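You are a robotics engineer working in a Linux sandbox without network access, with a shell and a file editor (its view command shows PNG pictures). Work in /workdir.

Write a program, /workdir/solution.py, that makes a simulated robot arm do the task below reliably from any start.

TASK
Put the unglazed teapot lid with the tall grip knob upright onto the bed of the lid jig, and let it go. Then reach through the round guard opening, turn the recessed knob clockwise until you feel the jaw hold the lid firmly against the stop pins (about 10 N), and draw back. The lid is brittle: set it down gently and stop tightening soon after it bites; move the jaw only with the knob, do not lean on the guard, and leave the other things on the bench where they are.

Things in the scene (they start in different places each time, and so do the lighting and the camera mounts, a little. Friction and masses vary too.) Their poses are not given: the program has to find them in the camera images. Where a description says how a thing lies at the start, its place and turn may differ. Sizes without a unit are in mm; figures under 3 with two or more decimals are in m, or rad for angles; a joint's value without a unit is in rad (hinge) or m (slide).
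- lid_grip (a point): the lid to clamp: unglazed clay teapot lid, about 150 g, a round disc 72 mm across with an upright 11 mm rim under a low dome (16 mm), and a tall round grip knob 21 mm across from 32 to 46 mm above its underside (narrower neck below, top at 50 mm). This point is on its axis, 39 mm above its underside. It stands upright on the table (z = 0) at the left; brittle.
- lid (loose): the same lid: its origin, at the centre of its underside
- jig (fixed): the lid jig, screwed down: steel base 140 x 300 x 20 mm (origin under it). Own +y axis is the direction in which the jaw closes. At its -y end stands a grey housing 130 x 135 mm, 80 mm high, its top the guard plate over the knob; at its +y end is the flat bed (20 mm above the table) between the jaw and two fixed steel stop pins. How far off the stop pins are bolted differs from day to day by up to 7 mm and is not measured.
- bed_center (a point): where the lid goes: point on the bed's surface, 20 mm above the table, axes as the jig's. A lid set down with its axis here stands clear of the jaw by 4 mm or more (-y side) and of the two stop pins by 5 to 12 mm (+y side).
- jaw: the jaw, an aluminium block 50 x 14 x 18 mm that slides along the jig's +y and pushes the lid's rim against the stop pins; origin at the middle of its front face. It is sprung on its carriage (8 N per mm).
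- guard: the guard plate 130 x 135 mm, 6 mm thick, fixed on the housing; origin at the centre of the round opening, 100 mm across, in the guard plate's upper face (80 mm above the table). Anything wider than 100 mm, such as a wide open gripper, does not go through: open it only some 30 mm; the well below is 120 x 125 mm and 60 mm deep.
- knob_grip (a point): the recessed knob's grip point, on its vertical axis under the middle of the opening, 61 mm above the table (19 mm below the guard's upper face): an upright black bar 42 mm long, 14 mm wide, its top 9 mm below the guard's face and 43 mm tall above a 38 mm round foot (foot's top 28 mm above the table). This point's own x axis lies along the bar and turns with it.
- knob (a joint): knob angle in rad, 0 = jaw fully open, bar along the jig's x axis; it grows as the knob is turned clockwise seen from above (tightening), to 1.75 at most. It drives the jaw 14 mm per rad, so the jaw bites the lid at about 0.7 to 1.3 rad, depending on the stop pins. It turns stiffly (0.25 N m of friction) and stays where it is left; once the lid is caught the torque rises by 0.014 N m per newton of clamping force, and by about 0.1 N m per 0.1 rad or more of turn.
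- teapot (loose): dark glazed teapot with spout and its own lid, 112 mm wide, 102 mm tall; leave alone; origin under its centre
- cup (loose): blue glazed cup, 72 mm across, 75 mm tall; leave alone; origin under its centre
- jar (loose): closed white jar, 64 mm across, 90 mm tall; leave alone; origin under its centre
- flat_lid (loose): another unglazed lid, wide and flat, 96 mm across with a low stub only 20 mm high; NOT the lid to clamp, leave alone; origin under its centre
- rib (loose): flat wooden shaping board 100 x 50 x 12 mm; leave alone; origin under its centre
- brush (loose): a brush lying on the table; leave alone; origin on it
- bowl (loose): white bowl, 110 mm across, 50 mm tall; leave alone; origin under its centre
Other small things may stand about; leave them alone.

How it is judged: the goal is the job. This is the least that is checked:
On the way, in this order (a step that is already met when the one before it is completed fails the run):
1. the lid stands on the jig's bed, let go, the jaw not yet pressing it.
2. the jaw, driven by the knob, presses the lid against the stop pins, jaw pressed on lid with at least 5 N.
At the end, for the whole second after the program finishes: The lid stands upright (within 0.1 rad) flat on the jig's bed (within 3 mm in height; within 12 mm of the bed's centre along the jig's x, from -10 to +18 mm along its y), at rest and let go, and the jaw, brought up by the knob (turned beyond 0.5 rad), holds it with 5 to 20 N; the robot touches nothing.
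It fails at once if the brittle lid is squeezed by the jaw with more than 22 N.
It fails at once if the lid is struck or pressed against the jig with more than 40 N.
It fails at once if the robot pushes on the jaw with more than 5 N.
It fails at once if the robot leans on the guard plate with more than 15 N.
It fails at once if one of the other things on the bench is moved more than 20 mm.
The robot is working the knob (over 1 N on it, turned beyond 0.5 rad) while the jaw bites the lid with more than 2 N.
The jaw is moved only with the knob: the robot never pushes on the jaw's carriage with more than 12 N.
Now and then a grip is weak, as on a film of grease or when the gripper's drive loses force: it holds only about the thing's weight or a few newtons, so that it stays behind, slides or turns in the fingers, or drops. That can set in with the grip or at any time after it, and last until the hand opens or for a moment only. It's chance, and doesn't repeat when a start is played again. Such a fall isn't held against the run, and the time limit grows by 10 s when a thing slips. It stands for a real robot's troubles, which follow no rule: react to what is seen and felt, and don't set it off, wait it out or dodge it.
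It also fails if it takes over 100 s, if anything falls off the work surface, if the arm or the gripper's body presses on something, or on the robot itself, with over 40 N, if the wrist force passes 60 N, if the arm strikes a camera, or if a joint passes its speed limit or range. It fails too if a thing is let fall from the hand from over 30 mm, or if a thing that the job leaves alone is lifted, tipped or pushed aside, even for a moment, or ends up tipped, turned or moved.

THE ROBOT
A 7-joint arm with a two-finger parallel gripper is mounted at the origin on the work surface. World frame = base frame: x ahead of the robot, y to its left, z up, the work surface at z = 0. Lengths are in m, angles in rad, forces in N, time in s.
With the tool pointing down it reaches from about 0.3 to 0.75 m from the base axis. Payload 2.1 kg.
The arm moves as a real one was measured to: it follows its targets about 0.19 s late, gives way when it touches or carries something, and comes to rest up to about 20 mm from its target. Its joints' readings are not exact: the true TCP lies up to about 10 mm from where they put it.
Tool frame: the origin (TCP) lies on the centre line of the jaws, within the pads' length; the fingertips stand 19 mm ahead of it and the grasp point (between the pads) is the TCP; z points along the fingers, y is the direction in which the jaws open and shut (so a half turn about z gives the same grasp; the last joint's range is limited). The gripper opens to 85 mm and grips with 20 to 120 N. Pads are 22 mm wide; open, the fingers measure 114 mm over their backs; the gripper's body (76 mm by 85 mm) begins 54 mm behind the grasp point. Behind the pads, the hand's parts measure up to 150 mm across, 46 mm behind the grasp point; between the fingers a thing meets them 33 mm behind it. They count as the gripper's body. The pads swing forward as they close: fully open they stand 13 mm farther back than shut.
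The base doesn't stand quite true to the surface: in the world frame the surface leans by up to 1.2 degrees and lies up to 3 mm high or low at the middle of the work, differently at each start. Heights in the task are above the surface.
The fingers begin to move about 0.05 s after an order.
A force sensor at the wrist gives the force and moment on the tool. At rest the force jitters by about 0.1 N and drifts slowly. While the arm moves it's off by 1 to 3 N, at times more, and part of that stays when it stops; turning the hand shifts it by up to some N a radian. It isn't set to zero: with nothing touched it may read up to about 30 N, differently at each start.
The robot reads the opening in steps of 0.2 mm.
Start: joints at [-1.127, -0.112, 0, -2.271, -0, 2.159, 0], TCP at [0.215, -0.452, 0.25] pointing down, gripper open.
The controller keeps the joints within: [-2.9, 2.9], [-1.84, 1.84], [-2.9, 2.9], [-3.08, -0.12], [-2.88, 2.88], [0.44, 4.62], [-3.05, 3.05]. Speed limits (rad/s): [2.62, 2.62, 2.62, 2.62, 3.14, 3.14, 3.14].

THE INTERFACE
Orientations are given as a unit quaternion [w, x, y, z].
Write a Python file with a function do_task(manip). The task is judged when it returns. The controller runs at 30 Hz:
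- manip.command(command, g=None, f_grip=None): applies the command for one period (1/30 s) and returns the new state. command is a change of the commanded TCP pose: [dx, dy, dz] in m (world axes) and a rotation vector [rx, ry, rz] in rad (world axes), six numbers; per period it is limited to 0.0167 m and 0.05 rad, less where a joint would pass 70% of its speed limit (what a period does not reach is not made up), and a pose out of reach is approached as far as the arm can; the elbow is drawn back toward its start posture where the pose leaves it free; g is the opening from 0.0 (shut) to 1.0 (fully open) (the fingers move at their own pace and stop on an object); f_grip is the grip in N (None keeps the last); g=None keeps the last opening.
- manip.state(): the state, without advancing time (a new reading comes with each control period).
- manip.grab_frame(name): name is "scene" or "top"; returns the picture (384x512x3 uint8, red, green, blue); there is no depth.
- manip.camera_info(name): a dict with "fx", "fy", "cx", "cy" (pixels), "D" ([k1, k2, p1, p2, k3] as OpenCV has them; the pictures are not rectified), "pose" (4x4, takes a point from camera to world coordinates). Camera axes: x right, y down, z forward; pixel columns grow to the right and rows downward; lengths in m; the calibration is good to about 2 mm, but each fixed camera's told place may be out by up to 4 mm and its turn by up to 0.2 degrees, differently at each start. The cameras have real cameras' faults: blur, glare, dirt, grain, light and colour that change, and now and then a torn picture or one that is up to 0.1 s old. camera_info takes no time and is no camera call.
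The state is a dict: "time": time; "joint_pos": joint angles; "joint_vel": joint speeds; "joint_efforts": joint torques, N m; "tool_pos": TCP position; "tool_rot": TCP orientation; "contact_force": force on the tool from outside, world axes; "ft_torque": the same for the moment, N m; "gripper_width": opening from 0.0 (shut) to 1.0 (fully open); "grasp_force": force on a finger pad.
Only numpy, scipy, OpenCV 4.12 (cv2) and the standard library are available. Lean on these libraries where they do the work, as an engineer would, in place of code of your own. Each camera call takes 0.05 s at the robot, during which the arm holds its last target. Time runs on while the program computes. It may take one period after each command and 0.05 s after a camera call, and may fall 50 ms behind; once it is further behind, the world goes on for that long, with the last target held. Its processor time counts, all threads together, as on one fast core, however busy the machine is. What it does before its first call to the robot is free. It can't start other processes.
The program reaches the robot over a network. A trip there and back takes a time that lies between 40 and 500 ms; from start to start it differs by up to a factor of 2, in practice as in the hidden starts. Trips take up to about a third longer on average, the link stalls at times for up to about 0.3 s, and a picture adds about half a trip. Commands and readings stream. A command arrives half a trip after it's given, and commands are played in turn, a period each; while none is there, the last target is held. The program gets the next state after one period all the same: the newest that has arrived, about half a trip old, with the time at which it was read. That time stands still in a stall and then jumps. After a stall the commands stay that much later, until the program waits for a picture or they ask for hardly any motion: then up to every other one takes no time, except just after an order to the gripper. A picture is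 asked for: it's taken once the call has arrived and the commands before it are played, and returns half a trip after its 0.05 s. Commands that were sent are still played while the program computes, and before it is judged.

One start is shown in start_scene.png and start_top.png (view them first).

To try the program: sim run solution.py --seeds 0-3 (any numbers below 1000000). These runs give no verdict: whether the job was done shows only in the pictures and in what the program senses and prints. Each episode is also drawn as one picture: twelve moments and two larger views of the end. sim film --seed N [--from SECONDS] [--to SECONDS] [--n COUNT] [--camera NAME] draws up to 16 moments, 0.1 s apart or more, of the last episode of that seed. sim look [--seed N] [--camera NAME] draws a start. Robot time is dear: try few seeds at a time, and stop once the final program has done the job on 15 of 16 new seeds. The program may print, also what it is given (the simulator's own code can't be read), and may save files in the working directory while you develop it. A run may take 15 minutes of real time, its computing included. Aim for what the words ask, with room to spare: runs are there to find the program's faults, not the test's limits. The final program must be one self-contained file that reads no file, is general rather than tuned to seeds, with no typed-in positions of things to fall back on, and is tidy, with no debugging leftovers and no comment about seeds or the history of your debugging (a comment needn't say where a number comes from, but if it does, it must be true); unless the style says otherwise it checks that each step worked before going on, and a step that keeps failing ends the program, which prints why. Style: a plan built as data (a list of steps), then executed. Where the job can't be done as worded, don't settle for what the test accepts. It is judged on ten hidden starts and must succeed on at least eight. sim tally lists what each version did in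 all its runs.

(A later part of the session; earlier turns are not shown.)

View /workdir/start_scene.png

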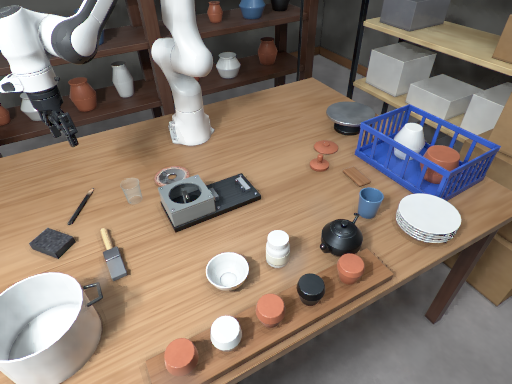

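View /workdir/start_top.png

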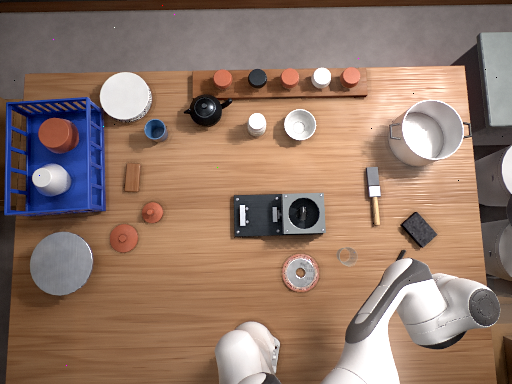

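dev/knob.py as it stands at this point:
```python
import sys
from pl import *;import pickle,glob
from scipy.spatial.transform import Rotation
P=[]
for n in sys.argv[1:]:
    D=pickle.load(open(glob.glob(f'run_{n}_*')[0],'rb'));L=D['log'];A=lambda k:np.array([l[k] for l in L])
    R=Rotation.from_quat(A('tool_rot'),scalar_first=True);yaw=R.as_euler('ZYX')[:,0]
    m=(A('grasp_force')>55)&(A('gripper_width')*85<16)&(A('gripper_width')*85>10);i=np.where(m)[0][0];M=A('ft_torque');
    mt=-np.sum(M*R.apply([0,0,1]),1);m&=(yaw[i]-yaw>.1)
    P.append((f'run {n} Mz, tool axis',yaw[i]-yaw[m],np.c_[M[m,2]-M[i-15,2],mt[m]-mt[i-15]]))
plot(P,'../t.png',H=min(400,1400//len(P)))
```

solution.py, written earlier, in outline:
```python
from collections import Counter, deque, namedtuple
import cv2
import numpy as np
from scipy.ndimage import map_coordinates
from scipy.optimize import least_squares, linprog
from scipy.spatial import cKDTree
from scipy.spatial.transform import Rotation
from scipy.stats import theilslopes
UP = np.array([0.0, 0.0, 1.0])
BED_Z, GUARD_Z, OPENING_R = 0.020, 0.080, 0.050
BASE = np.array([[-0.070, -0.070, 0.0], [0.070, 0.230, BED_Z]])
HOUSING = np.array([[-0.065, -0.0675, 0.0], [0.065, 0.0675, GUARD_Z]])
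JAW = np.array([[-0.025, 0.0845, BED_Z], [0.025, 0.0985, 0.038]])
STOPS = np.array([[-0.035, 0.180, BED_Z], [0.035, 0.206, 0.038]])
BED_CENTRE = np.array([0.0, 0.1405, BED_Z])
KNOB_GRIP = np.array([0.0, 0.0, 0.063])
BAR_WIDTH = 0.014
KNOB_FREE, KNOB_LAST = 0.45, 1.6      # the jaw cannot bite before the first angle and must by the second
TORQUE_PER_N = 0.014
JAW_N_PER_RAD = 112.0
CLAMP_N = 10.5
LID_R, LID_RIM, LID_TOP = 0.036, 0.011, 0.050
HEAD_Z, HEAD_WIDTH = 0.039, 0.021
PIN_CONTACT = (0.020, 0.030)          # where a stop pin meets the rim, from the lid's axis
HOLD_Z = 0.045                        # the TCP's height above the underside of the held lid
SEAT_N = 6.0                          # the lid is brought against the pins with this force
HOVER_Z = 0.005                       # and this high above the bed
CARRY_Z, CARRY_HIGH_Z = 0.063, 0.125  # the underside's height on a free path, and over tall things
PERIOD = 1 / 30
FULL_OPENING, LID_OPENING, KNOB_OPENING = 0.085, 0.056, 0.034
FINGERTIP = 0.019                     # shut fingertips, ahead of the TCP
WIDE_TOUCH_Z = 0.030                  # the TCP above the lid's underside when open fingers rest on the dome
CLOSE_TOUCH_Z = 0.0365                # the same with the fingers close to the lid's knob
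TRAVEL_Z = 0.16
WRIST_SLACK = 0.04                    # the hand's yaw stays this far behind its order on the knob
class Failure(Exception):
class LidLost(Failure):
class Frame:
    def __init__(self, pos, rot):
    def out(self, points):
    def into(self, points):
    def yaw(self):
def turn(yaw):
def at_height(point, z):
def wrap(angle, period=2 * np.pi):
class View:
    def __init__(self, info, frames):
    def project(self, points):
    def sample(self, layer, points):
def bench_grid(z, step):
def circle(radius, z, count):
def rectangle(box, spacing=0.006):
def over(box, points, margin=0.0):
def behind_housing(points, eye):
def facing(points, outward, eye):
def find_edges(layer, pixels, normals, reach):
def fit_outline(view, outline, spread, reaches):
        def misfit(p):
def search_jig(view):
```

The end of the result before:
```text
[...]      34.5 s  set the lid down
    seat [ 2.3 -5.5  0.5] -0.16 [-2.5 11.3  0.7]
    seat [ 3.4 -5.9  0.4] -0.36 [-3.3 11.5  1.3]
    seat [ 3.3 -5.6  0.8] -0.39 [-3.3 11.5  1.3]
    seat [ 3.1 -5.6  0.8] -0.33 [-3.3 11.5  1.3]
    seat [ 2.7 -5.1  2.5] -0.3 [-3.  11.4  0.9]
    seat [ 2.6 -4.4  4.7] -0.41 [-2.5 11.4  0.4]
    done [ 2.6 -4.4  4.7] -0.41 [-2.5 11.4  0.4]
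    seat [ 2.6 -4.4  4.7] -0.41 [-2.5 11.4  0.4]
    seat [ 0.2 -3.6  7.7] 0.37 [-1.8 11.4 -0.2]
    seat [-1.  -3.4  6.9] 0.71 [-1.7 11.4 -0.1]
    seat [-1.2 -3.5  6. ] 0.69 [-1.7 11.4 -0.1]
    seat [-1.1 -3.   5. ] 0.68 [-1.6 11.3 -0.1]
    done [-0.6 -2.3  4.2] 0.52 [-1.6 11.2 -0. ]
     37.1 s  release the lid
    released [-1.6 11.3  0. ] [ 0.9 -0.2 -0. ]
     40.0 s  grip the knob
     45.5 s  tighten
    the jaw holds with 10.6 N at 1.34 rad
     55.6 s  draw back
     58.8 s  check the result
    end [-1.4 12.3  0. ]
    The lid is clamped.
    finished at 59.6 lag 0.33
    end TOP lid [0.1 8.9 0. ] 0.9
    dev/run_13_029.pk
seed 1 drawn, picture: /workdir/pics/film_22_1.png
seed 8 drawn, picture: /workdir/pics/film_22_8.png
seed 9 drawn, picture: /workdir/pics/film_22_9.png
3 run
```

```bash
cd /workdir/dev; python3 knob.py 11 12 13 5; cp ../t.png ../s.png; mkdir -p looks; cd ..; for s in $(seq 100 147); do f=$(sim look --seed $s --camera top | awk '{print $2}'); mv $f dev/looks/$s.png; done; cd dev; cat > t7.py <<'E'
import sys;sys.path.insert(0,'..')
from solution import *
import pickle,glob
info=pickle.load(open('p1_2124_2653.pkl','rb'))['top_i'];tiles=[]
for f in sorted(glob.glob('looks/*.png')):
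    im=cv2.imread(f)[...,::-1];T=View(info,[im]);jt,q=fit_jig(T,search_jig(T))
    r,c=search_lid(T);ce=jt.into(r);ce[2],sl=resting_plane(ce);ce,ql=fit_lid(T,jt,ce);ob=tall_things(T,jt)
    j=Job.__new__(Job);j.jig=Frame(at_height(jt.pos,0),turn(jt.yaw));j.obstacles=ob;j.lid=j.jig.out(ce);j.leaning=False
    a,b=at_height(j.lid,0),at_height(j.jig.out(BED_CENTRE),0);via,h=j.free_path(a,b);y=j.grip_yaws()
    print(f[6:9],jt.pos.round(2),round(jt.yaw,2),round(q,2),'lid',j.lid.round(2),round(c,3),round(ql,2),'room',round(ob.query(a[:2])[0],3),h,round(np.linalg.norm(via-(a+b)/2),2))
    o=im.copy();P=lambda p:tuple(T.project(np.array(p)).round().astype(int))
    for u in np.linspace(0,1,12): cv2.circle(o,P((1-u)**2*a+2*u*(1-u)*via+u*u*b),1,(0,255,0),-1)
    for k,col in zip(y,[(255,255,0),(0,255,255)]): d=turn(k).apply([0,.07,0]);cv2.line(o,P(a+d),P(a-d),col)
    cv2.circle(o,P(jt.out(UP*.08)),3,(255,0,0),-1);tiles.append(o[75:255,105:361])
cv2.imwrite('../z.png',np.vstack([np.hstack(tiles[i:i+6]) for i in range(0,48,6)])[...,::-1])
E
python3 t7.py
```

View /workdir/s.png

View /workdir/z.png

```text
100 [ 0.43 -0.12  0.01] -0.23 0.98 lid [0.52 0.28 0.  ] 0.094 1.0 room 0.183 0.063 0.0
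101 [ 0.56 -0.12  0.02] 0.07 1.0 lid [0.57 0.25 0.  ] 0.059 1.0 room 0.141 0.063 0.0
102 [ 0.41 -0.13 -0.01] -0.07 1.0 lid [0.49 0.29 0.  ] 0.062 1.0 room 0.16 0.063 0.0
103 [ 0.62 -0.25  0.01] 0.25 0.96 lid [0.44 0.15 0.  ] 0.054 0.77 room 0.272 0.063 0.0
104 [ 0.58 -0.06  0.02] -0.2 1.0 lid [0.5  0.21 0.  ] 0.08 1.0 room 0.186 0.063 0.0
105 [ 0.6  -0.23  0.02] 0.02 1.0 lid [0.54 0.25 0.  ] 0.035 1.0 room 0.135 0.063 0.0
106 [ 0.55 -0.15 -0.  ] 0.29 0.99 lid [0.55 0.32 0.  ] 0.083 1.0 room 0.087 0.063 0.0
107 [ 0.64 -0.2   0.02] 0.19 0.74 lid [0.44 0.27 0.  ] 0.076 1.0 room 0.141 0.063 0.06
108 [ 0.49 -0.25  0.02] -0.09 0.96 lid [0.56 0.18 0.  ] 0.091 1.0 room 0.129 0.063 0.0
109 [ 0.42 -0.06  0.01] -0.1 1.0 lid [0.6  0.23 0.  ] 0.029 0.94 room 0.089 0.063 0.0
110 [ 0.47 -0.25  0.03] 0.05 0.84 lid [0.44 0.2  0.  ] 0.058 1.0 room 0.234 0.063 0.0
111 [ 0.45 -0.11 -0.01] 0.13 0.99 lid [0.37 0.31 0.  ] 0.073 1.0 room 0.197 0.063 0.0
112 [ 0.61 -0.09  0.  ] 0.04 0.98 lid [0.43 0.24 0.  ] 0.068 0.96 room 0.255 0.063 0.0
113 [ 0.54 -0.23 -0.01] 0.09 0.98 lid [0.42 0.15 0.  ] 0.081 0.96 room 0.262 0.063 0.0
114 [ 0.51 -0.27  0.02] 0.13 0.99 lid [0.59 0.22 0.  ] 0.1 1.0 room 0.134 0.063 0.0
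115 [ 0.65 -0.06  0.02] 0.24 0.98 lid [0.53 0.32 0.  ] 0.06 0.88 room 0.111 0.063 0.0
116 [ 0.94  0.6  -0.09] -1.42 0.46 lid [0.55 0.15 0.  ] 0.044 0.92 room 0.14 0.125 0.0
117 [ 0.44 -0.15  0.01] -0.06 0.98 lid [0.37 0.25 0.  ] 0.092 1.0 room 0.246 0.063 0.0
118 [ 0.47 -0.24  0.01] -0.12 0.99 lid [0.5  0.38 0.  ] 0.033 1.0 room 0.094 0.063 0.0
119 [ 0.57 -0.13  0.03] -0.18 0.89 lid [0.37 0.43 0.  ] 0.031 0.46 room 0.075 0.063 0.0
120 [ 0.49 -0.22 -0.01] 0.13 0.97 lid [0.58 0.27 0.  ] 0.101 1.0 room 0.114 0.063 0.0
121 [ 0.47 -0.19 -0.  ] -0.22 0.96 lid [0.43 0.38 0.  ] 0.071 1.0 room 0.124 0.063 0.0
122 [ 0.44 -0.15 -0.01] -0.13 0.99 lid [0.44 0.36 0.  ] 0.051 1.0 room 0.115 0.063 0.0
123 [ 0.22 -0.49 -0.  ] 0.96 0.44 lid [0.59 0.13 0.  ] 0.119 1.0 room 0.098 0.125 0.0
124 [ 0.54 -0.31  0.04] 0.03 0.8 lid [0.48 0.22 0.  ] 0.038 1.0 room 0.171 0.063 0.0
125 [ 0.58 -0.06  0.01] -0.14 0.99 lid [0.44 0.22 0.  ] 0.074 1.0 room 0.223 0.063 0.0
126 [ 0.61 -0.2   0.02] 0.34 0.79 lid [0.37 0.4  0.  ] 0.034 0.0 room 0.112 0.063 0.0
127 [ 0.47 -0.26 -0.  ] -0.14 0.95 lid [0.46 0.24 0.  ] 0.065 1.0 room 0.213 0.063 0.0
128 [ 0.66 -0.11 -0.  ] 0.32 1.0 lid [0.4  0.27 0.  ] 0.106 1.0 room 0.23 0.063 0.0
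129 [ 0.58 -0.18  0.  ] 0.28 1.0 lid [0.43 0.18 0.  ] 0.064 1.0 room 0.231 0.063 0.0
130 [ 0.41 -0.29 -0.01] -0.04 0.98 lid [0.42 0.16 0.  ] 0.032 0.79 room 0.275 0.063 0.0
131 [ 0.49 -0.18  0.  ] -0.2 1.0 lid [0.4 0.3 0. ] 0.073 1.0 room 0.186 0.063 0.0
132 [ 0.5  -0.21  0.01] 0.28 1.0 lid [0.3  0.43 0.  ] 0.01 0.0 room 0.106 0.063 0.0
133 [ 0.49 -0.23 -0.01] 0.08 0.96 lid [0.57 0.33 0.  ] 0.093 1.0 room 0.069 0.125 0.0
134 [ 0.59 -0.2   0.  ] 0.2 0.96 lid [0.47 0.32 0.  ] 0.061 0.81 room 0.188 0.063 0.0
135 [ 0.51 -0.18  0.  ] 0.32 0.96 lid [0.43 0.18 0.  ] 0.042 0.77 room 0.236 0.063 0.0
136 [ 0.5  -0.19  0.01] -0.04 0.96 lid [0.35 0.41 0.  ] 0.112 1.0 room 0.13 0.063 0.0
137 [ 0.57 -0.14 -0.01] 0.25 0.99 lid [0.4  0.32 0.  ] 0.089 1.0 room 0.159 0.063 0.0
138 [ 0.53 -0.13 -0.  ] 0.31 0.97 lid [0.42 0.34 0.  ] 0.074 1.0 room 0.165 0.063 0.0
139 [ 0.44 -0.07 -0.01] -0.26 0.99 lid [0.59 0.3  0.  ] 0.085 1.0 room 0.074 0.063 0.0
140 [ 0.56 -0.06  0.02] -0.14 0.98 lid [0.46 0.28 0.  ] 0.089 1.0 room 0.221 0.063 0.0
141 [ 0.39 -0.2   0.02] -0.17 0.97 lid [0.46 0.17 0.  ] 0.047 0.79 room 0.22 0.063 0.0
142 [ 0.54 -0.29  0.03] 0.3 0.97 lid [0.43 0.28 0.  ] 0.102 1.0 room 0.216 0.063 0.0
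143 [ 0.43 -0.15  0.04] 0.14 0.79 lid [0.54 0.11 0.  ] 0.063 0.92 room 0.18 0.063 0.0
144 [ 0.54 -0.21  0.01] -0.2 0.99 lid [0.44 0.25 0.  ] 0.05 1.0 room 0.224 0.063 0.0
145 [ 0.52 -0.24  0.02] -0.14 0.96 lid [0.33 0.36 0.  ] 0.088 1.0 room 0.152 0.063 0.0
146 [ 0.49 -0.27 -0.  ] -0.07 0.97 lid [0.43 0.19 0.  ] 0.079 1.0 room 0.277 0.063 0.0
147 [ 0.57 -0.07 -0.  ] 0.06 0.99 lid [0.34 0.19 0.  ] 0.102 1.0 room 0.295 0.063 0.0
```

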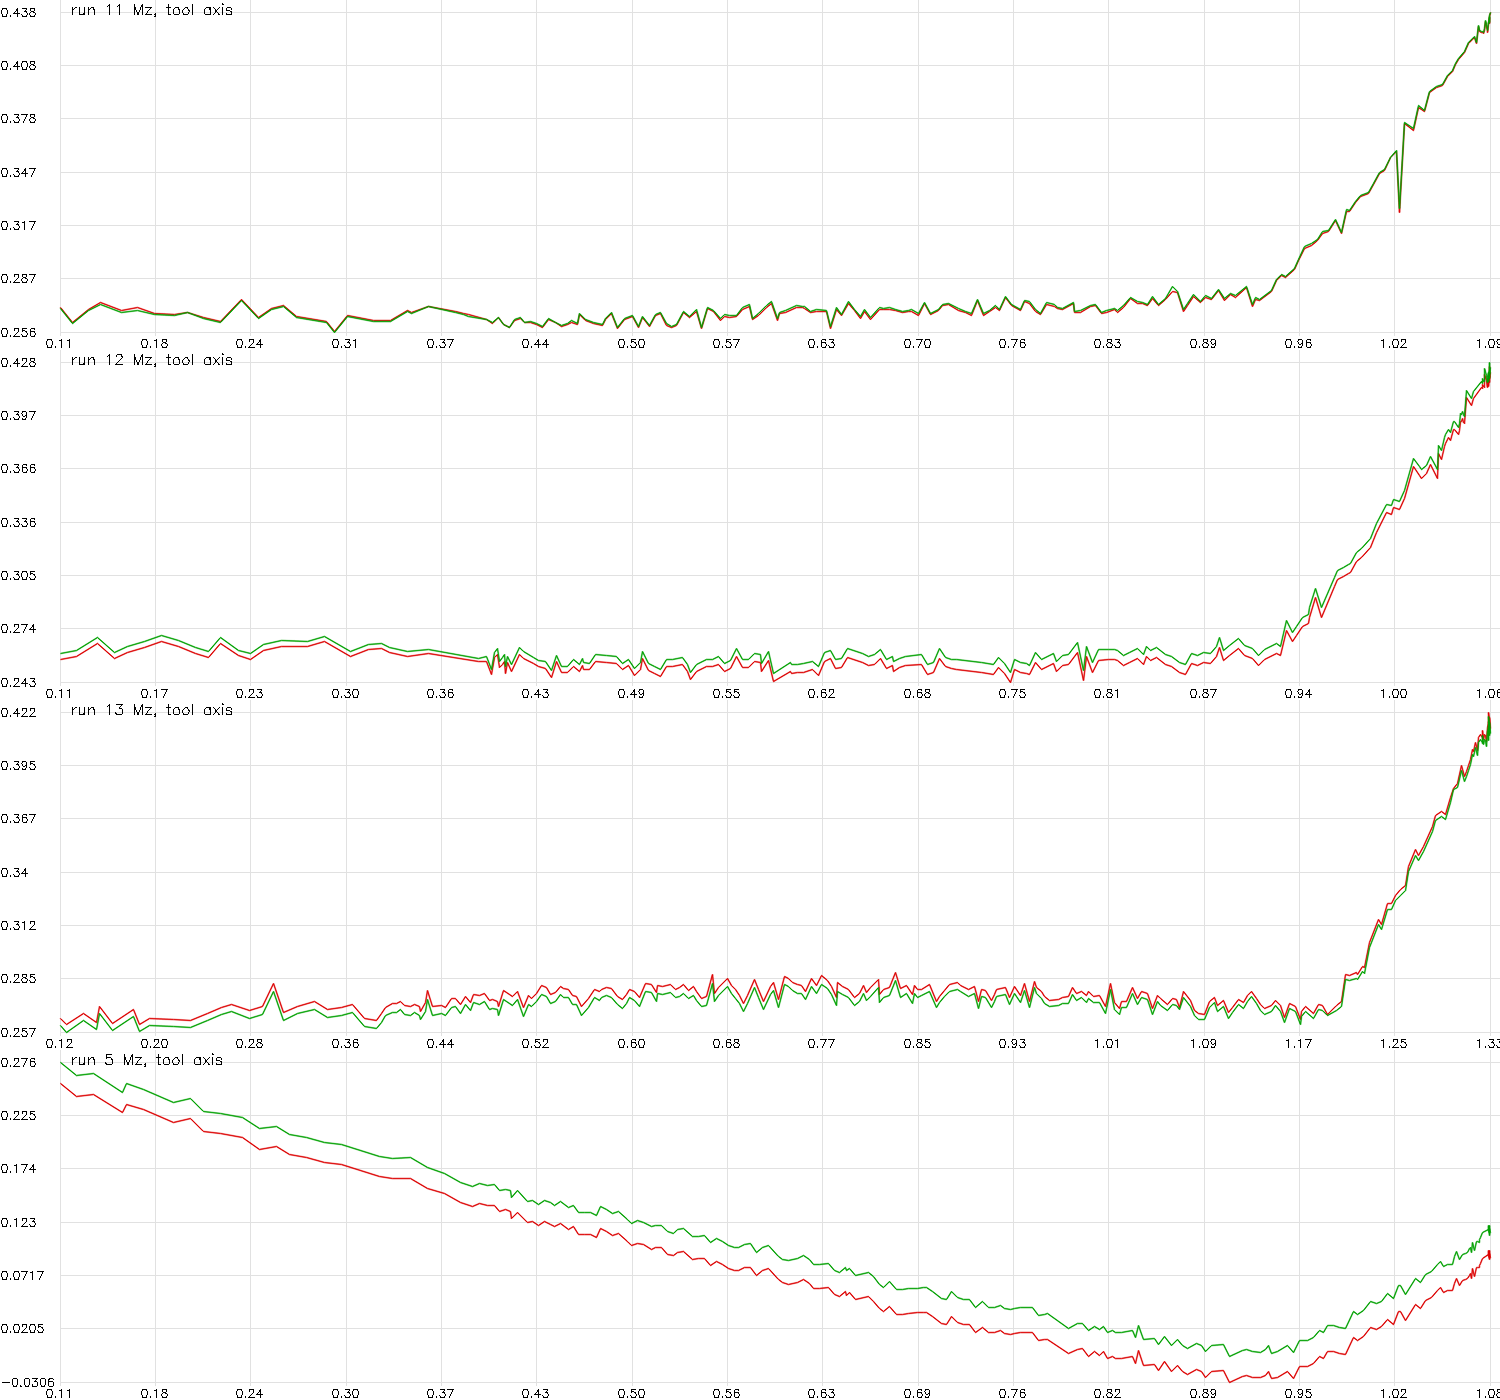

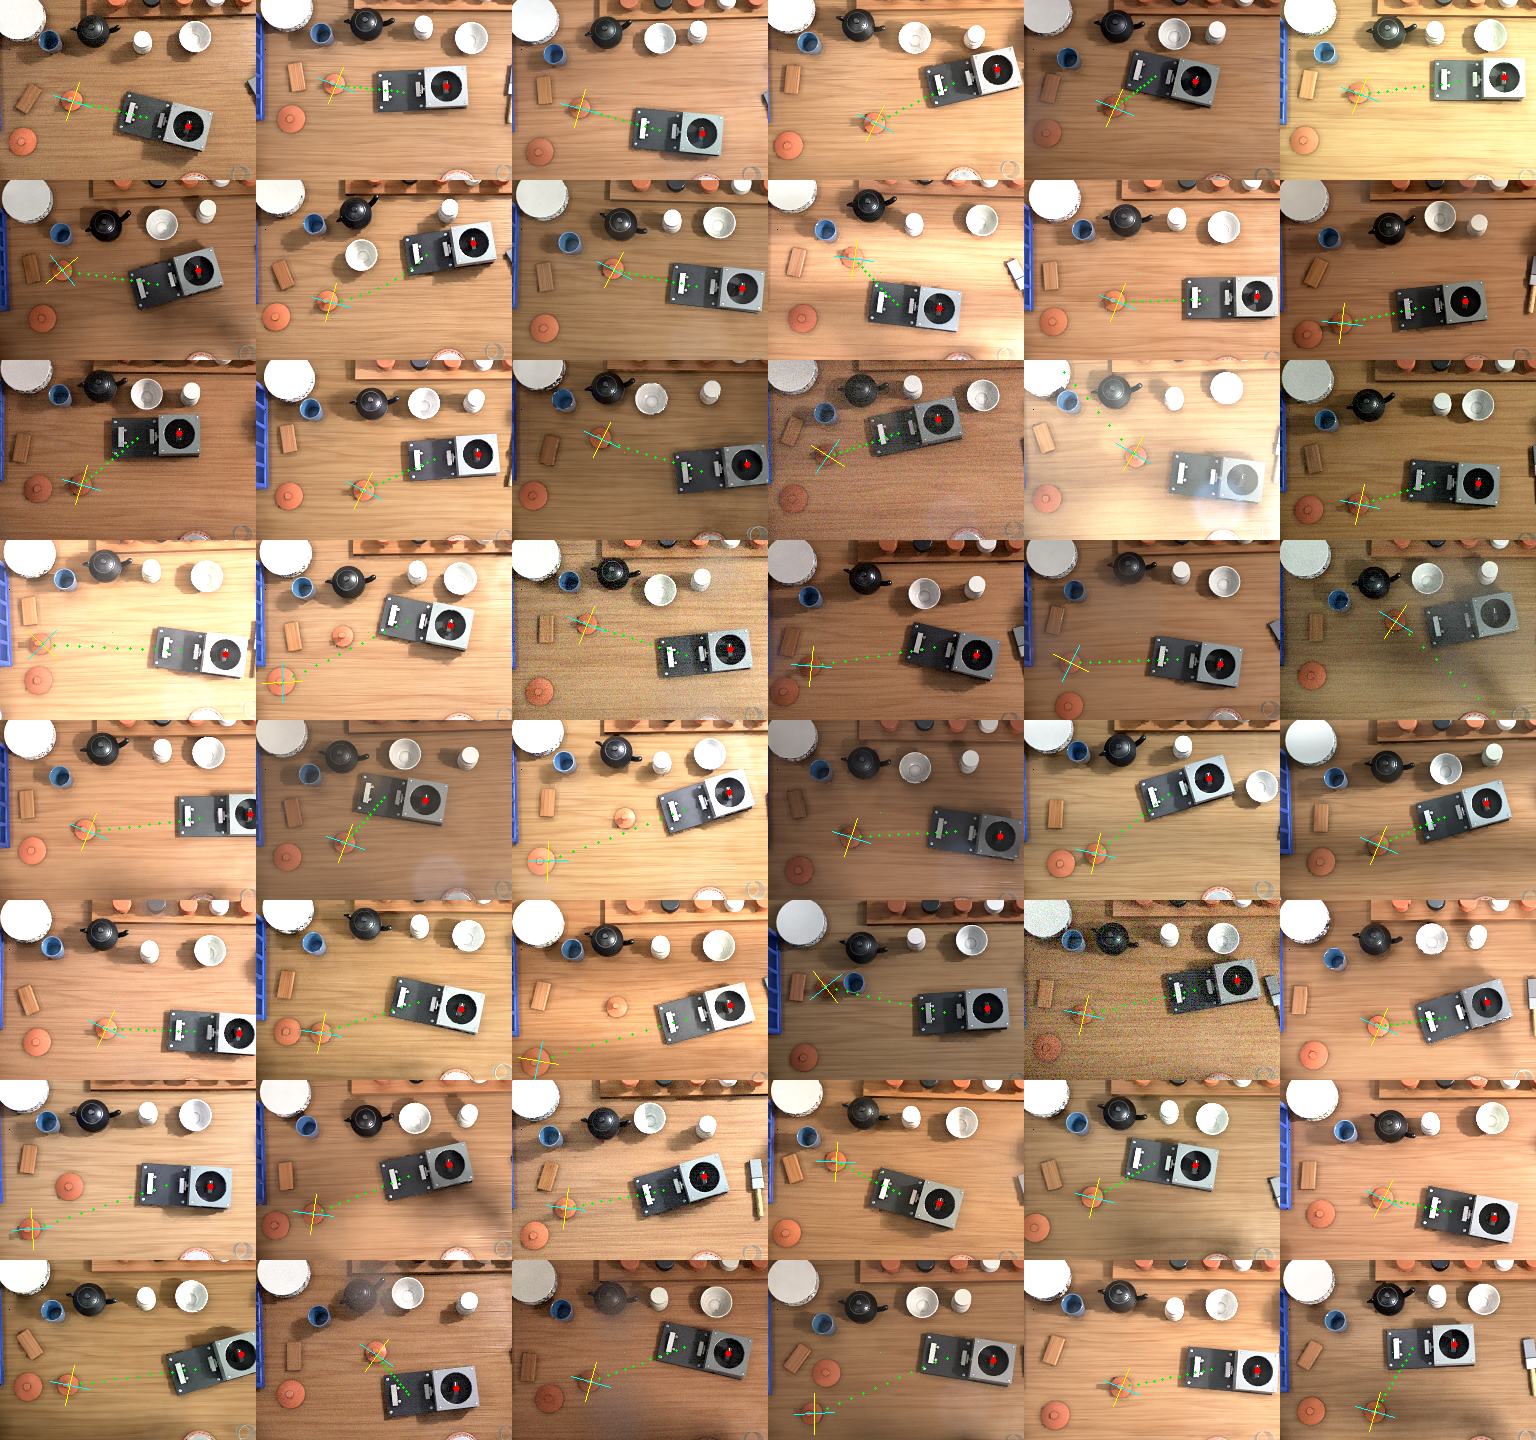

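```bash
cd /workdir; mkdir -p dev/looks_s; for s in $(seq 100 147); do f=$(sim look --seed $s --camera scene | awk '{print $2}'); mv $f dev/looks_s/$s.png; done; cd dev; cat > t8.py <<'E'
import sys;sys.path.insert(0,'..')
from solution import *
import pickle,glob
d=pickle.load(open('p1_2124_2653.pkl','rb'));cols=[]
for n in (119,126,132,109,130,116):
    r=[]
    for dd,c in (('looks','top'),('looks_s','scene')):
        V=View(d[c+'_i'],[cv2.imread(f'{dd}/{n}.png')[...,::-1]]);c0=V.project(np.array([.48,.28,0])).astype(int)-[51,48]
        cr=lambda a:cv2.resize(a[c0[1]:c0[1]+96,c0[0]:c0[0]+102],None,fx=2.5,fy=2.5,interpolation=cv2.INTER_CUBIC).clip(0,255).astype('u1')
        R,G,B=cv2.split(cv2.GaussianBlur(V.image,(0,0),.6))
        r+=[cr(V.image),cr(np.dstack([V.redness*1000]*3)),cr(np.dstack([((R-G)/(R-B+15))*300]*3))]
    cols.append(np.vstack(r))
cv2.imwrite('../z.png',np.hstack(cols)[...,::-1])
cv2.imwrite('../t.png',np.vstack([np.hstack([cv2.imread(f'looks_s/{n}.png')[120:300,130:386] for n in range(k,k+6)]) for k in range(100,148,6)]))
E
python3 t8.py
```

View /workdir/z.png

View /workdir/t.png

```text
/workdir/dev/t8.py:11: RuntimeWarning: divide by zero encountered in divide
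  r+=[cr(V.image),cr(np.dstack([V.redness*1000]*3)),cr(np.dstack([((R-G)/(R-B+15))*300]*3))]
```

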